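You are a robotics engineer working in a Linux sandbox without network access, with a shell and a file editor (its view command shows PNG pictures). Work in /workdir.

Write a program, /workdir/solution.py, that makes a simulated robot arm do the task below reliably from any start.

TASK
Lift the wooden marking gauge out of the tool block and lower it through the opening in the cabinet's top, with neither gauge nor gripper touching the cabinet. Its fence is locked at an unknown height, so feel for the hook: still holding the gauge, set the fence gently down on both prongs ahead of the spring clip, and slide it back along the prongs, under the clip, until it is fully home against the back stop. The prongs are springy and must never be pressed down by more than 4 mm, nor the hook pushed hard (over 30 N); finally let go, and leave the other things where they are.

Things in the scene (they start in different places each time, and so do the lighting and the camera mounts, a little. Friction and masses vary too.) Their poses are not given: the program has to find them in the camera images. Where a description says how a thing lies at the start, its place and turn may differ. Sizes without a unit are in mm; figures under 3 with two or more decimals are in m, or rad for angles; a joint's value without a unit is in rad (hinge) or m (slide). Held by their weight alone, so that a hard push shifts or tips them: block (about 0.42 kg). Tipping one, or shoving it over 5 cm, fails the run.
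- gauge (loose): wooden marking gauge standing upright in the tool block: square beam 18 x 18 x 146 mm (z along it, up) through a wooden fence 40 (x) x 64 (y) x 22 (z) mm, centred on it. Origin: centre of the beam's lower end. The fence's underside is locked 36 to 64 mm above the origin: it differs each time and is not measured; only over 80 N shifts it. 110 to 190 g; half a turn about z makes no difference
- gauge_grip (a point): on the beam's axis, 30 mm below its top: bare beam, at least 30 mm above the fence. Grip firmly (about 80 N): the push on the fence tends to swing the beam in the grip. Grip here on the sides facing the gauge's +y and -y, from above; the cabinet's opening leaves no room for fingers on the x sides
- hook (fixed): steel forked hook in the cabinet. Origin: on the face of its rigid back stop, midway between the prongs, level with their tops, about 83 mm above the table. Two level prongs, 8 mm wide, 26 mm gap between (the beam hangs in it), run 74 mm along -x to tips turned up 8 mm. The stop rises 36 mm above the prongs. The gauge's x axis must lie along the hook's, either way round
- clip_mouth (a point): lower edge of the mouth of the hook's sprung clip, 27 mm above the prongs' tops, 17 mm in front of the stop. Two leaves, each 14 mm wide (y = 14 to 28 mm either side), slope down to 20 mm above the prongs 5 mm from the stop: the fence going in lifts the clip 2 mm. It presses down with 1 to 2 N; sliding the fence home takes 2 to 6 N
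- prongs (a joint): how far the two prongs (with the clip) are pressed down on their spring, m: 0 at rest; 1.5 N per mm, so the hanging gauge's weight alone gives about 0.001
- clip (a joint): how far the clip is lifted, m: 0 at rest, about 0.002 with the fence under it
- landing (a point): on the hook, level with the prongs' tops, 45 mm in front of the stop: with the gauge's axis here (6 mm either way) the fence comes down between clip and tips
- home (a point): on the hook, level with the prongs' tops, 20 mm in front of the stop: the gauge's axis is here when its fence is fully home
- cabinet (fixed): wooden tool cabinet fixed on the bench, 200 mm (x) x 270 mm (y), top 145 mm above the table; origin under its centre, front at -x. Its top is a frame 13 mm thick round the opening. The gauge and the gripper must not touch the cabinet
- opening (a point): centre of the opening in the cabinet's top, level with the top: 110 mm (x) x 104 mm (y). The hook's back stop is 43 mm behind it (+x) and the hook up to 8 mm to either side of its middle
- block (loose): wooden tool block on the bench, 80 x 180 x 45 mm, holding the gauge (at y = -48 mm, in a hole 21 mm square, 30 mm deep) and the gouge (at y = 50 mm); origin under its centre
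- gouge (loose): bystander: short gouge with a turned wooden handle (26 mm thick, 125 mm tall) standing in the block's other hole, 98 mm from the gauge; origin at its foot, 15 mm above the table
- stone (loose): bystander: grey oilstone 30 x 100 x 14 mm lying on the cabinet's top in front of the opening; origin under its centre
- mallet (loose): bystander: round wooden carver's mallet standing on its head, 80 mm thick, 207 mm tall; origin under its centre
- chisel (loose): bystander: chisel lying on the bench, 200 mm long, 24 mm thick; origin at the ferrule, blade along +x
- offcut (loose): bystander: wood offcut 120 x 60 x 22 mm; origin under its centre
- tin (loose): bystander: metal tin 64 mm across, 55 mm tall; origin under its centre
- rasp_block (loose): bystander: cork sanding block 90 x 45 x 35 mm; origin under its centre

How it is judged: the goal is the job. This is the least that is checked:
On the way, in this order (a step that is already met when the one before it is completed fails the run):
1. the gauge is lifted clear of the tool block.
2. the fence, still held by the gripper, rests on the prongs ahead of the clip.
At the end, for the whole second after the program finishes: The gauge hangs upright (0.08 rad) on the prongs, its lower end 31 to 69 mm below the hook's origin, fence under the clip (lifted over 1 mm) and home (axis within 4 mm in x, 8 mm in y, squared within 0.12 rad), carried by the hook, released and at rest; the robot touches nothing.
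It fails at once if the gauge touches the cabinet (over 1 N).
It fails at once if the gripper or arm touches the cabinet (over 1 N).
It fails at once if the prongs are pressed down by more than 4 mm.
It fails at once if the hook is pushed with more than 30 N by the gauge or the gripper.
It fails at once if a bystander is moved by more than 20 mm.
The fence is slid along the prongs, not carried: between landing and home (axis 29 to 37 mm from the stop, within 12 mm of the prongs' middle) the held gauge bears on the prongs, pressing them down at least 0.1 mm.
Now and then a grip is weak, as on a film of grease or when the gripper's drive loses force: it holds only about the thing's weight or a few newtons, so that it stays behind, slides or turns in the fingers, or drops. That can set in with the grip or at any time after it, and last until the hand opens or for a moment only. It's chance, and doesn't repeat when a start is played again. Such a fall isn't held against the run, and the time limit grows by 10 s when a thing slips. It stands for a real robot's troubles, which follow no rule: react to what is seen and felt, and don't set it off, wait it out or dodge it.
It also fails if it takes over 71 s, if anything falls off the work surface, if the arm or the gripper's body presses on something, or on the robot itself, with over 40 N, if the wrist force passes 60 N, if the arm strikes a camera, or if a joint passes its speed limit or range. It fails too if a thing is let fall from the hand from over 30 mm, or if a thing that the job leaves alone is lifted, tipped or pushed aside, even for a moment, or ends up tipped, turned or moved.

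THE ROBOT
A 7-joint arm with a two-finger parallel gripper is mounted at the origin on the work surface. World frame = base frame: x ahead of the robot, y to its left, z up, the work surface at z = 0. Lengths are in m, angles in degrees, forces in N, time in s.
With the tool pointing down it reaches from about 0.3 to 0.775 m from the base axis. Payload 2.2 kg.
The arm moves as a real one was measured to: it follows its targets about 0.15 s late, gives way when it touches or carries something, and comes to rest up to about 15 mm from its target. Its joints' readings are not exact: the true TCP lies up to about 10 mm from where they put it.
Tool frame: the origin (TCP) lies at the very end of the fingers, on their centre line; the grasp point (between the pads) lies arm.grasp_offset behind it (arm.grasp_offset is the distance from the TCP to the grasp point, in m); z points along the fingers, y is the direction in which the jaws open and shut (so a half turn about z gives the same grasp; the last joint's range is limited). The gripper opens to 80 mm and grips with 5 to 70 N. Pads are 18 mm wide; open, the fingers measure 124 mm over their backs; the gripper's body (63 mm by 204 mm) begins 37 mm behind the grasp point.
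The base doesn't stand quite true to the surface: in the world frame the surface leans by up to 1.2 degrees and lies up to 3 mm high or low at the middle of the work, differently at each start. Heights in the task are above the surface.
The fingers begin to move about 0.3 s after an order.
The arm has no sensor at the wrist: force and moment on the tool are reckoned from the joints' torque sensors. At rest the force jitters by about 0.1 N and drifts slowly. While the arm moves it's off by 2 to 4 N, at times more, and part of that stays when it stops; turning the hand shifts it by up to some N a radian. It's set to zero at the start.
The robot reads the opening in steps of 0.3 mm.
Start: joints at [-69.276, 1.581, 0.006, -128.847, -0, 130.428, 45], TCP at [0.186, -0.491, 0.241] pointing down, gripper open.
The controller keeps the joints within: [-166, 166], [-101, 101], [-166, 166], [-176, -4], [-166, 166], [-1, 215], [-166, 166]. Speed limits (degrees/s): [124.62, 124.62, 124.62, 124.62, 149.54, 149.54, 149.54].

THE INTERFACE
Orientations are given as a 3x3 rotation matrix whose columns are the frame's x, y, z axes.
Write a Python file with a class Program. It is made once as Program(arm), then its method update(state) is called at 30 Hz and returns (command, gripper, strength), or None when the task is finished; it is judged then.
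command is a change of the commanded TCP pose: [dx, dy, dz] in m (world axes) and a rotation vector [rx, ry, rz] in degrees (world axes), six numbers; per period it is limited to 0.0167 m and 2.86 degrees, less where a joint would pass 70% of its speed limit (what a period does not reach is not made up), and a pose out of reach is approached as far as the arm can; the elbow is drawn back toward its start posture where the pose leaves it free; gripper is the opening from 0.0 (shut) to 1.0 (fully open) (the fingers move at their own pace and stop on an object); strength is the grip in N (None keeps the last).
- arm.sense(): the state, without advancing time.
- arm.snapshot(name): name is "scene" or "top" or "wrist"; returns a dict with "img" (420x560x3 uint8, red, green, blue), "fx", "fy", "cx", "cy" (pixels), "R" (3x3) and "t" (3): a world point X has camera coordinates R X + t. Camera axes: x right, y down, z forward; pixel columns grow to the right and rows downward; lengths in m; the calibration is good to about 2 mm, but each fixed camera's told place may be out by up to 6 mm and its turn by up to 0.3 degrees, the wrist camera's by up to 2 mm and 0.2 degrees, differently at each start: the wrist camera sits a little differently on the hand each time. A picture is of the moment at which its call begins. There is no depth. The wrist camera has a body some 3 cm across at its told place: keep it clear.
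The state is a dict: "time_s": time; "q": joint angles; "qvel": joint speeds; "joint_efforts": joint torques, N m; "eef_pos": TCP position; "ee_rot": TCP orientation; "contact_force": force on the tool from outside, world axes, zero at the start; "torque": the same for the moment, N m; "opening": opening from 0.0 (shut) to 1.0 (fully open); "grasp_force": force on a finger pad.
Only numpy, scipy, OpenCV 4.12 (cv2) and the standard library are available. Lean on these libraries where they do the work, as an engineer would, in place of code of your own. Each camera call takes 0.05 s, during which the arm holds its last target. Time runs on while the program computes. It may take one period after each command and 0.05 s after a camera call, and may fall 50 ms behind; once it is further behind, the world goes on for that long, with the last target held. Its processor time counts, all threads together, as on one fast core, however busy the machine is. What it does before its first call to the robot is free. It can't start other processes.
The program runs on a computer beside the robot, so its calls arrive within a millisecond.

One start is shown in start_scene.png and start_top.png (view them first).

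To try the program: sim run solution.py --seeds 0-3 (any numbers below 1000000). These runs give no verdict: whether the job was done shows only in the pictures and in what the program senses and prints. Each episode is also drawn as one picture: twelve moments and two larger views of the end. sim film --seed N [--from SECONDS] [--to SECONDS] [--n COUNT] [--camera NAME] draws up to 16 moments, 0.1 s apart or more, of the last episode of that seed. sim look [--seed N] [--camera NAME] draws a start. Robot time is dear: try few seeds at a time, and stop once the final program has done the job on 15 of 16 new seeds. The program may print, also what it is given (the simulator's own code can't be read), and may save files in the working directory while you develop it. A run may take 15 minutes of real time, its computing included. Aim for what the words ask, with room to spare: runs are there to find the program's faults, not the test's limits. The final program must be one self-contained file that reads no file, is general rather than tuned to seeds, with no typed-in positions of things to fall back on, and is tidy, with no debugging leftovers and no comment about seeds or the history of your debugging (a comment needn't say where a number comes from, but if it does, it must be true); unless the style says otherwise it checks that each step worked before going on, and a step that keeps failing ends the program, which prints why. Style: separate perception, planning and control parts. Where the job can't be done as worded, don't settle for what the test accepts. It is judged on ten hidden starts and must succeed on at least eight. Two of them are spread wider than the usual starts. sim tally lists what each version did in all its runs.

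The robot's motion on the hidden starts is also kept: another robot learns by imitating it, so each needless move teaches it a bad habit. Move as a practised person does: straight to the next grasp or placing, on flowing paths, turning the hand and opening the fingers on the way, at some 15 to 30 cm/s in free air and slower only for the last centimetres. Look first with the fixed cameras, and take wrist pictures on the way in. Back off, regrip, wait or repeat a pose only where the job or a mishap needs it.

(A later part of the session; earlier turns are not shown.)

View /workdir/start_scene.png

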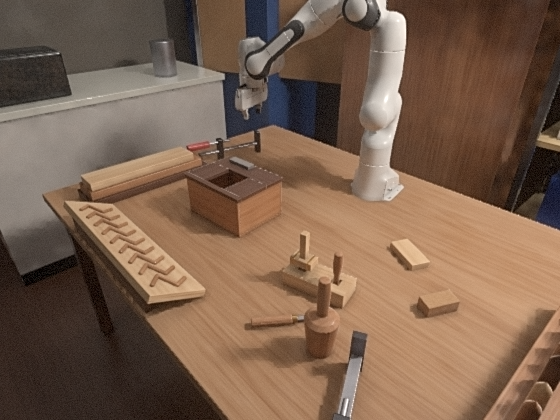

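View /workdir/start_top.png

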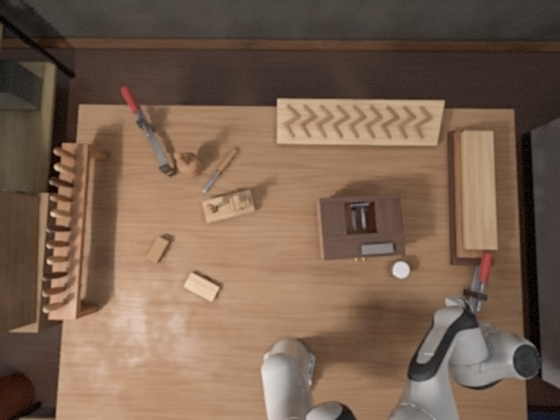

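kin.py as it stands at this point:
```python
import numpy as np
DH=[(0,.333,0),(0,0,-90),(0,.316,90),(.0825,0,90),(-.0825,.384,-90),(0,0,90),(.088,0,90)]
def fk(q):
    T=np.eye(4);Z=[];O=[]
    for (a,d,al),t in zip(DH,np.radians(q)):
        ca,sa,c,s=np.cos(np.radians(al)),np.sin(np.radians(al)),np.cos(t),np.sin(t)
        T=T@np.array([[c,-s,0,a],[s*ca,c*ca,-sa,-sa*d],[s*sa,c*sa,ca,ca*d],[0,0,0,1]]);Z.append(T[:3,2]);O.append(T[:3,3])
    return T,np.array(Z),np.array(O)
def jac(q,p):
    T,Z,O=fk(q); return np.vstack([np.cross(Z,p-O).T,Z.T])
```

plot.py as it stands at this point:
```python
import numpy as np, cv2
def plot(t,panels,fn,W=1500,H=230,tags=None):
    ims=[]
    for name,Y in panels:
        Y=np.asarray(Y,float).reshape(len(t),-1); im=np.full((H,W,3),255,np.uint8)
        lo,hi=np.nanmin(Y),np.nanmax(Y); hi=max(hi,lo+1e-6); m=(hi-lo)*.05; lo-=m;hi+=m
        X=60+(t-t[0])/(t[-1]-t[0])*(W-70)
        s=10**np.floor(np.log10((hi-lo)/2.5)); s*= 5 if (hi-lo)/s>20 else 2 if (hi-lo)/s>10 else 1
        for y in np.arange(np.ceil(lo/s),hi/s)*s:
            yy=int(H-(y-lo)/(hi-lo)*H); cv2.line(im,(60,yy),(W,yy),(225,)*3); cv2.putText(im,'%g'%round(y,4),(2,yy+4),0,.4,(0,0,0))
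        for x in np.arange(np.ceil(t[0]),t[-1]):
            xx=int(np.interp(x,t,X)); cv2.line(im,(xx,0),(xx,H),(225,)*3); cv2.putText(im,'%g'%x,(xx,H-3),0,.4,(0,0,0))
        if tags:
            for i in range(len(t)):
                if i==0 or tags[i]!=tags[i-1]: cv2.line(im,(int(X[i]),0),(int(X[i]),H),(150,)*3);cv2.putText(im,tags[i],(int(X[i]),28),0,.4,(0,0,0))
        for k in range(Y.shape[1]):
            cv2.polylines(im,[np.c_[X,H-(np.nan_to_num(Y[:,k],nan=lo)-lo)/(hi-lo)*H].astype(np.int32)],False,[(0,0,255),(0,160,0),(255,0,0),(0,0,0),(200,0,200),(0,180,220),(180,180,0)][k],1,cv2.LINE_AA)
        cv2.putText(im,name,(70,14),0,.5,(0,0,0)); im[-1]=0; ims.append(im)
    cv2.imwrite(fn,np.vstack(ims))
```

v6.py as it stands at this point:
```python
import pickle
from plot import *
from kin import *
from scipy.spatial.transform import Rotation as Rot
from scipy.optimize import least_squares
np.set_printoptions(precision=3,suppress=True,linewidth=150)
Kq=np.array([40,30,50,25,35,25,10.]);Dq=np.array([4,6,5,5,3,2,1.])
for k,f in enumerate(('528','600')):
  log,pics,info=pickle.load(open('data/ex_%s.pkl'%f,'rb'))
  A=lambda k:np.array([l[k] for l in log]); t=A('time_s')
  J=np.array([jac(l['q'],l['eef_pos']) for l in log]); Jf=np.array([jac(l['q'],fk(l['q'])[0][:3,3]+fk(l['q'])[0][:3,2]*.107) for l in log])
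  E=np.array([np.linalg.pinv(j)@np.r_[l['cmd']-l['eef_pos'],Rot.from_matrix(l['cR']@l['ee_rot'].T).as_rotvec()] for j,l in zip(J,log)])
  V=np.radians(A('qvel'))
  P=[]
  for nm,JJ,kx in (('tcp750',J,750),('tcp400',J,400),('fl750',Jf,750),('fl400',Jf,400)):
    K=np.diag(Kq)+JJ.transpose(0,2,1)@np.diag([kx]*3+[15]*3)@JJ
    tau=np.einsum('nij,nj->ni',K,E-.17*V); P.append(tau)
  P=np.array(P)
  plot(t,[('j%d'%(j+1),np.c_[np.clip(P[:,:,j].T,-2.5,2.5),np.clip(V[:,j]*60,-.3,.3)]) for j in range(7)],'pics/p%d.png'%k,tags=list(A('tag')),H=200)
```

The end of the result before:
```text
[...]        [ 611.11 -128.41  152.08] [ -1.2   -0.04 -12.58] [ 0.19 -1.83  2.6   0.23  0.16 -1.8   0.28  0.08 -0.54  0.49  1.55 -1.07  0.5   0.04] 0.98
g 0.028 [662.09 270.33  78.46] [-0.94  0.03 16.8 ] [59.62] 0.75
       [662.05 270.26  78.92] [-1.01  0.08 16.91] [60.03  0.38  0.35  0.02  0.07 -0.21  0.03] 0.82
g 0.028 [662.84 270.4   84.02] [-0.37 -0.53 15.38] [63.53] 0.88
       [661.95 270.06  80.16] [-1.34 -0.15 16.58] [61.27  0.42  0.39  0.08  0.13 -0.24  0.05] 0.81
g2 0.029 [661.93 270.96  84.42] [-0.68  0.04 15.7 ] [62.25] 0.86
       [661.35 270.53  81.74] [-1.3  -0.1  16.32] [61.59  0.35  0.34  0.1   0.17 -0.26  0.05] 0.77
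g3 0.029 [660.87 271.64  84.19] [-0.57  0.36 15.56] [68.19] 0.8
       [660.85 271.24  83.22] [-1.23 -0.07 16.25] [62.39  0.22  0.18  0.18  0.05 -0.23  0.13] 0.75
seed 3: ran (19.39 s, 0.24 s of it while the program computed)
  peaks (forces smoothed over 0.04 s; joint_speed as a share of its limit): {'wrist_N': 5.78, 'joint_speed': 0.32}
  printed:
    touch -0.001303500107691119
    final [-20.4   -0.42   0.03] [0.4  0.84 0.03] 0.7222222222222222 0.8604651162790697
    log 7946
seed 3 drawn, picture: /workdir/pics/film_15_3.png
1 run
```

```bash
cd /workdir; python3 show.py 7946
```

View /workdir/pics/film_15_3.png

View /workdir/pics/p0.png

View /workdir/pics/s.png

```text
3.52 B [383.03 313.72   4.78] [ 0.18 -1.75  3.88] [50.] 0.83 
3.52 G [383.58 265.44  82.14] [-0.09 -1.79  4.59] [62.95] 0.88 
3.73 G [383.25 266.08  82.16] [ 0.16 -1.7   4.47] [62.45] 0.88 
3.95 G [383.14 266.56  82.05] [ 0.16 -1.66  4.45] [62.34] 0.90 
4.17 G [383.03 266.87  81.86] [ 0.16 -1.64  4.42] [62.37] 0.88 
4.38 G [382.52 267.19  81.57] [ 0.31 -1.45  4.43] [62.19] 0.88 
4.60 G [381.93 267.51  81.31] [ 0.46 -1.26  4.41] [62.15] 0.92 
5.88 G [-2.89 -0.24 42.37] [ 0.34  0.27 -0.58] [62.15] 0.80 
6.13 G [-3.13 -0.23 42.53] [ 0.31  0.57 -0.59] [62.15] 0.81 
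6.38 G [-3.17 -0.22 42.59] [ 0.29  0.64 -0.57] [62.15] 0.81 
6.63 G [-3.25 -0.18 42.49] [ 0.25  0.78 -0.56] [62.15] 0.81 
6.88 G [-3.41 -0.25 42.17] [ 0.49  1.13 -0.6 ] [62.15] 0.81 
7.13 G [-2.71 -0.22 42.63] [ 0.5   0.61 -0.47] [62.15] 0.90 
7.38 G [-2.61 -0.22 42.69] [ 0.51  0.67 -0.41] [62.15] 0.87 
7.63 G [-2.69 -0.2  42.74] [ 0.49  0.84 -0.36] [62.15] 0.83 
7.88 G [-2.6  -0.19 42.61] [ 0.47  0.78 -0.33] [62.15] 0.83 
8.13 G [-2.68 -0.18 42.55] [ 0.46  0.89 -0.3 ] [62.15] 0.87 
8.38 G [-2.71 -0.19 42.59] [ 0.45  0.93 -0.27] [62.15] 0.87 
8.63 G [-2.66 -0.19 42.57] [ 0.44  0.85 -0.24] [62.15] 0.87 
8.88 G [-2.66 -0.19 42.58] [ 0.43  0.86 -0.21] [62.15] 0.87 
9.13 G [-3.35 -0.22 42.18] [ 0.44  1.7  -0.21] [62.15] 0.84 
9.38 G [-3.07 -0.22 41.97] [ 0.44  1.48 -0.18] [62.15] 0.78 
9.38 C [ 531.18 -317.1   148.16] [-0.5  -0.68  1.61] [ 0.26 -1.13  1.21] 0.97 [ 575.18 -317.53   87.89]
9.63 G [-2.7  -0.24 41.91] [ 0.57  0.9  -0.22] [62.15] 0.82 
9.63 C [ 531.18 -317.09  148.13] [-0.72 -0.83  1.61] [ 0.33 -1.03  1.56] 0.97 [ 575.41 -317.64   88.33]
9.88 G [-2.85 -0.26 42.17] [ 0.56  1.02 -0.21] [62.15] 0.89 
9.88 C [ 531.02 -317.14  148.13] [-0.85 -0.93  1.61] [ 0.38 -0.97  1.79] 0.97 [ 575.39 -317.75   88.64]
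10.13 G [-2.57 -0.29 41.97] [ 0.72  0.58 -0.26] [62.15] 0.83 
10.13 C [ 531.03 -316.78  148.13] [-0.91 -1.04  1.64] [ 0.42 -0.94  1.87] 0.98 [ 575.57 -317.42   88.82]
10.38 G [-2.68 -0.3  41.84] [ 0.81  0.77 -0.28] [62.15] 0.86 
10.38 C [ 531.19 -315.96  148.36] [-0.97 -1.12  1.63] [ 0.46 -0.91  1.84] 0.98 [ 575.84 -316.63   89.07]
10.63 G [-2.61 -0.31 41.82] [ 0.86  0.78 -0.29] [62.15] 0.83 
10.63 C [ 531.24 -315.42  148.54] [-0.99 -1.16  1.67] [ 0.51 -0.91  1.84] 0.96 [ 575.97 -316.06   89.28]
10.88 G [-2.87 -0.32 41.7 ] [ 0.92  1.2  -0.3 ] [62.15] 0.85 
10.88 C [ 531.23 -314.95  148.68] [-0.95 -1.2   1.7 ] [ 0.54 -0.93  1.81] 0.95 [ 576.03 -315.55   89.42]
11.13 G [-3.   -0.34 41.71] [ 0.96  1.45 -0.31] [62.15] 0.89 
11.13 C [ 531.27 -314.59  148.84] [-0.9  -1.24  1.72] [ 0.57 -0.95  1.76] 0.90 [ 576.15 -315.15   89.57]
11.38 G [-3.13 -0.35 41.67] [ 1.    1.66 -0.31] [62.15] 0.89 
11.38 C [ 531.23 -314.38  148.94] [-0.84 -1.26  1.74] [ 0.6  -0.97  1.71] 0.88 [ 576.17 -314.87   89.63]
11.63 G [-3.16 -0.36 41.7 ] [ 1.02  1.76 -0.31] [62.15] 0.89 
11.63 C [ 531.2  -314.21  149.1 ] [-0.81 -1.26  1.75] [ 0.64 -0.97  1.72] 0.85 [ 576.17 -314.68   89.8 ]
11.88 G [-3.1  -0.37 41.81] [ 1.05  1.8  -0.32] [62.15] 0.89 
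11.88 C [ 531.19 -314.13  149.24] [-0.78 -1.22  1.78] [ 0.68 -0.99  1.78] 0.89 [ 576.16 -314.55   89.97]
14.03 G [-3.32 -0.4  42.03] [ 1.07  2.07 -0.33] [62.15] 0.81 
14.35 G [-3.32 -0.42 41.89] [ 1.09  2.1  -0.34] [62.15] 0.81 
14.67 G [-3.15 -0.43 41.7 ] [ 1.11  1.89 -0.35] [62.15] 0.63 
14.98 G [-4.33 -0.46 41.17] [ 1.14  3.02 -0.33] [62.15] 0.59 
15.30 G [-5.67 -0.49 40.63] [ 1.17  4.14 -0.32] [62.15] 0.48 
15.62 G [-3.82 -0.47 41.69] [ 1.15  2.39 -0.34] [62.15] 0.30 
15.93 G [-4.16 -0.48 41.23] [ 1.16  2.74 -0.35] [62.15] 0.30 
17.98 G [ 555.98 -316.77   89.12] [-0.44 -0.5   1.82] [62.14] 0.72 
17.98 C [ 531.28 -315.26  148.82] [-0.83 -1.34  1.79] [ 0.64 -0.99  1.7 ] 0.86 [ 576.35 -315.72   89.57]
```

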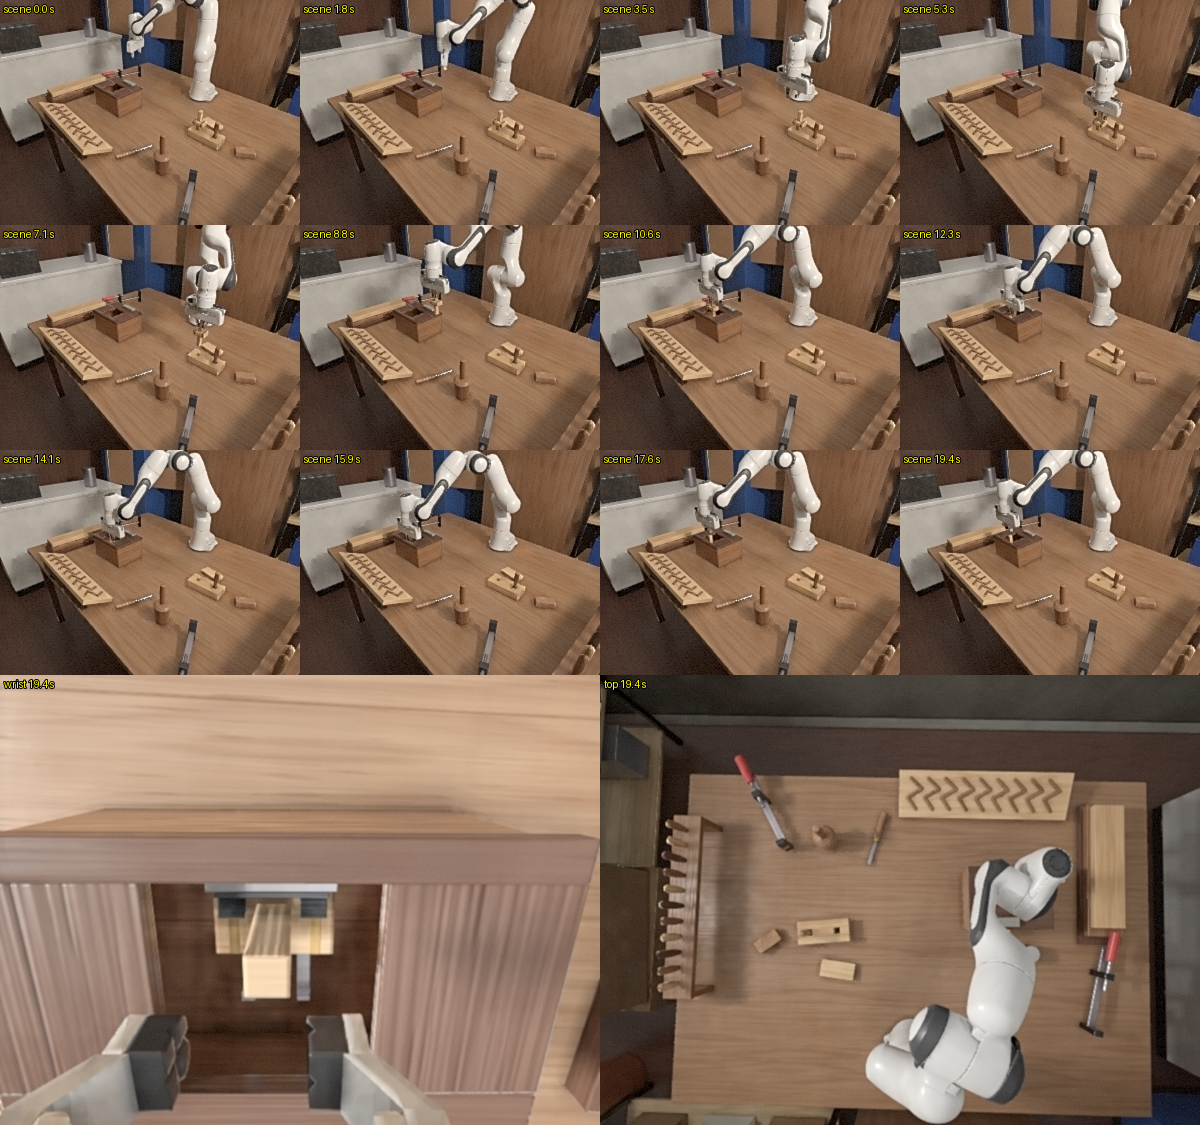

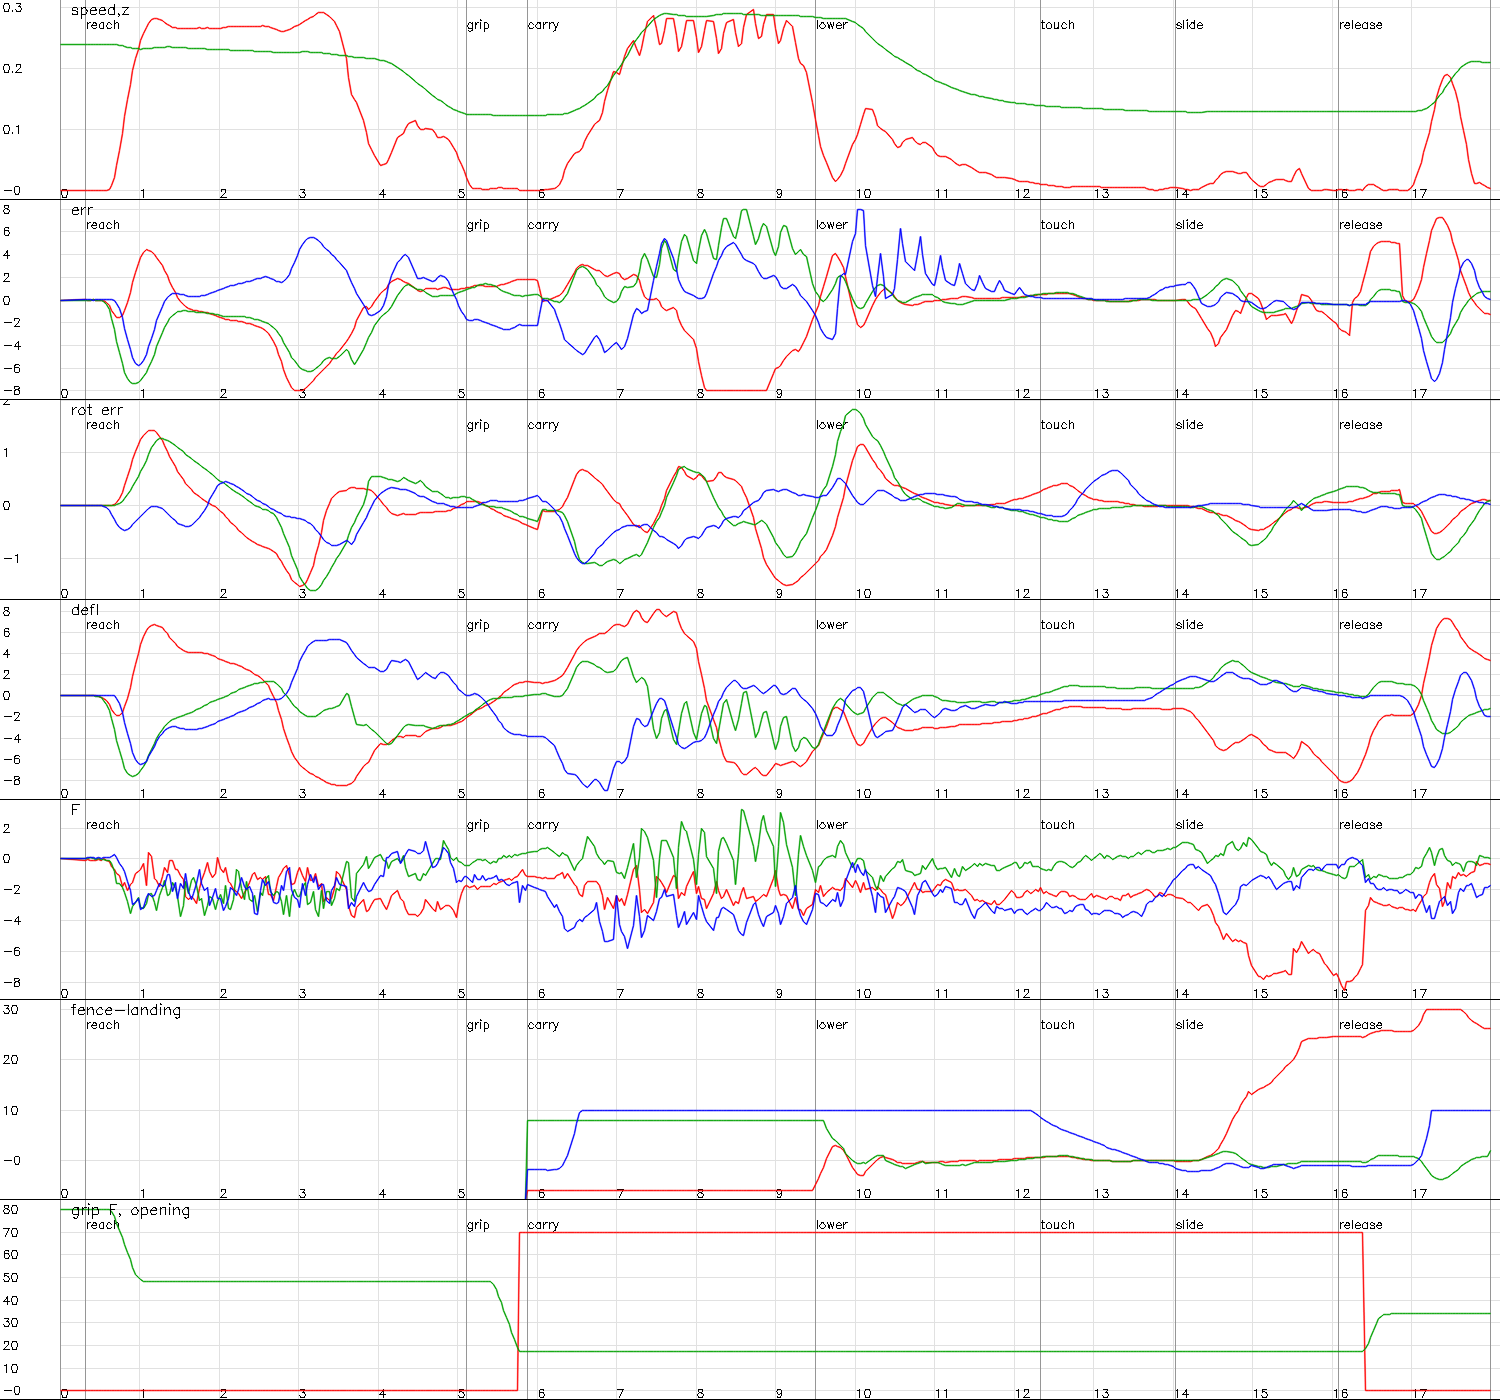

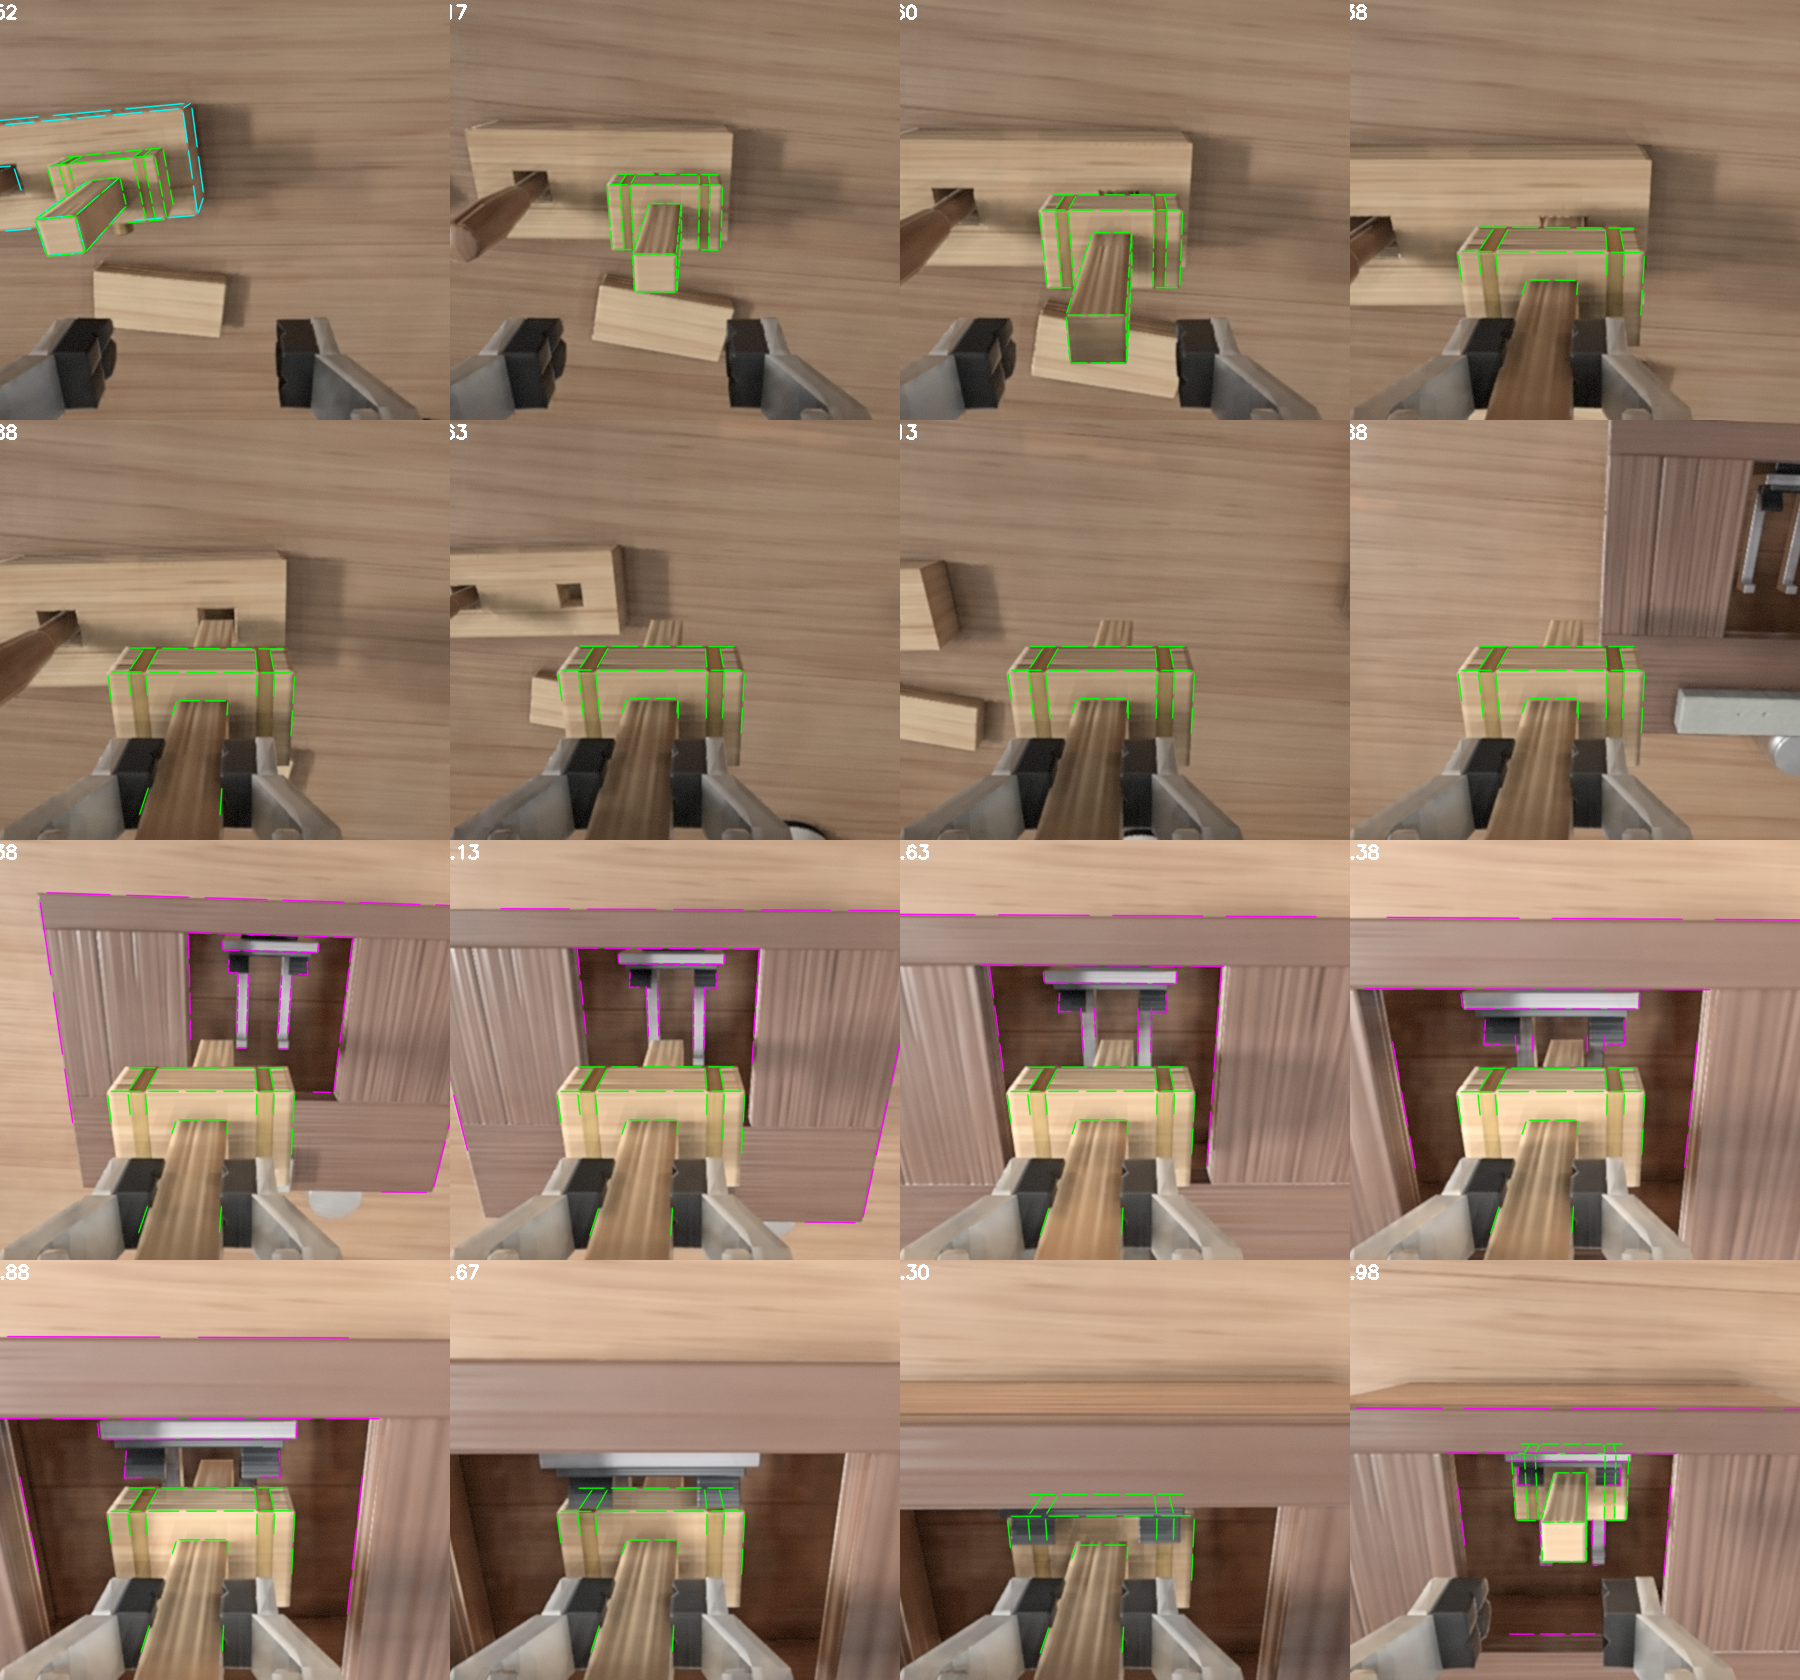

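```bash
cd /workdir; cat > ident.py <<'E'
import pickle,sys
from kin import *
from plot import *
from scipy.optimize import least_squares
S={};exec(open('solution.py').read(),S); globals().update({k:v for k,v in S.items() if k[0]!='_'})
np.set_printoptions(precision=3,suppress=True,linewidth=170)
Kq=np.array([40,30,50,25,35,25,10.])
D=[]
for f in ('ex_528','ex_600','run_7946'):
    log=pickle.load(open('data/%s.pkl'%f,'rb'))[0]
    if f[0]=='r': log=[l for l in log if l['time_s']<13.3]
    A=lambda k:np.array([l[k] for l in log]); t=A('time_s')
    vec=np.array([to_vector(frame(l['eef_pos'],l['ee_rot'])) for l in log])
    cmd=A('cmd') if f[0]=='r' else np.array([to_vector(frame(l['cmd'],l['cR'])) for l in log])
    J=np.array([jac(l['q'],l['eef_pos']) for l in log]); Jf=np.array([jac(l['q'],l['eef_pos']-.1122*l['ee_rot'][:,2]) for l in log])
    V=A('qvel'); w=np.ones(len(t))*((abs(V[:,[1,3,5]])>.15).all(1))
    load=np.zeros((len(t),6)); load[:,2]=-1.0*(A('grasp_force')>10)
    D.append((t,vec,cmd,J,Jf,np.tanh(V/.15),w,load))
from scipy.signal import lsim
def res(p,show=False):
    R=[]
    for t,vec,cmd,J,Jf,s,w,load in D:
        tt=np.arange(0,t[-1],1/120); send=np.r_[t[1:]-1/30,t[-1]]
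        u=cmd[np.clip(np.searchsorted(send,tt+1e-6,'right')-1,0,None)]-vec[0]
        from scipy.signal import lfilter,bilinear
        E=np.zeros_like(vec)
        for k in range(6):
            om,z=p[2*min(k,3):2*min(k,3)+2]; b,a=bilinear([om*om],[1,2*z*om,om*om],120)
            E[:,k]=np.interp(t-p[8],tt,lfilter(b,a,u[:,k]))+vec[0,k]
        K=np.diag(Kq)+Jf.transpose(0,2,1)@np.diag([p[9]*1000]*3+[15]*3)@Jf
        tau=-s*p[10:17]+np.einsum('nij,ni->nj',J,load)*p[17]; tau[:,[1,3,5]]+=p[18:21]
        d=np.einsum('nij,nj->ni',J,np.linalg.solve(K,tau[...,None])[...,0])
        r=(vec-E-d)*np.r_[[1e3]*3,[150]*3]*w[:,None]; R.append(r)
    return np.vstack(R).ravel()
p0=np.r_[[8,.68]*4,0.0,.75,.5,.7,.5,.95,.45,.9,.3,1.5,0,0,0]
print(np.std(res(p0)))
r=least_squares(res,p0,loss='soft_l1',f_scale=1.);print(r.x,np.std(res(r.x)))
E
python3 ident.py
```

```text
1.3544697020489935
[13.768  0.459 13.072  0.426 10.873  0.335 11.446  0.569  0.087  1.22   1.008  2.881  0.395  1.988  0.851  0.829  0.541  2.696  1.359 -0.508  0.124] 0.7883198445226179
```

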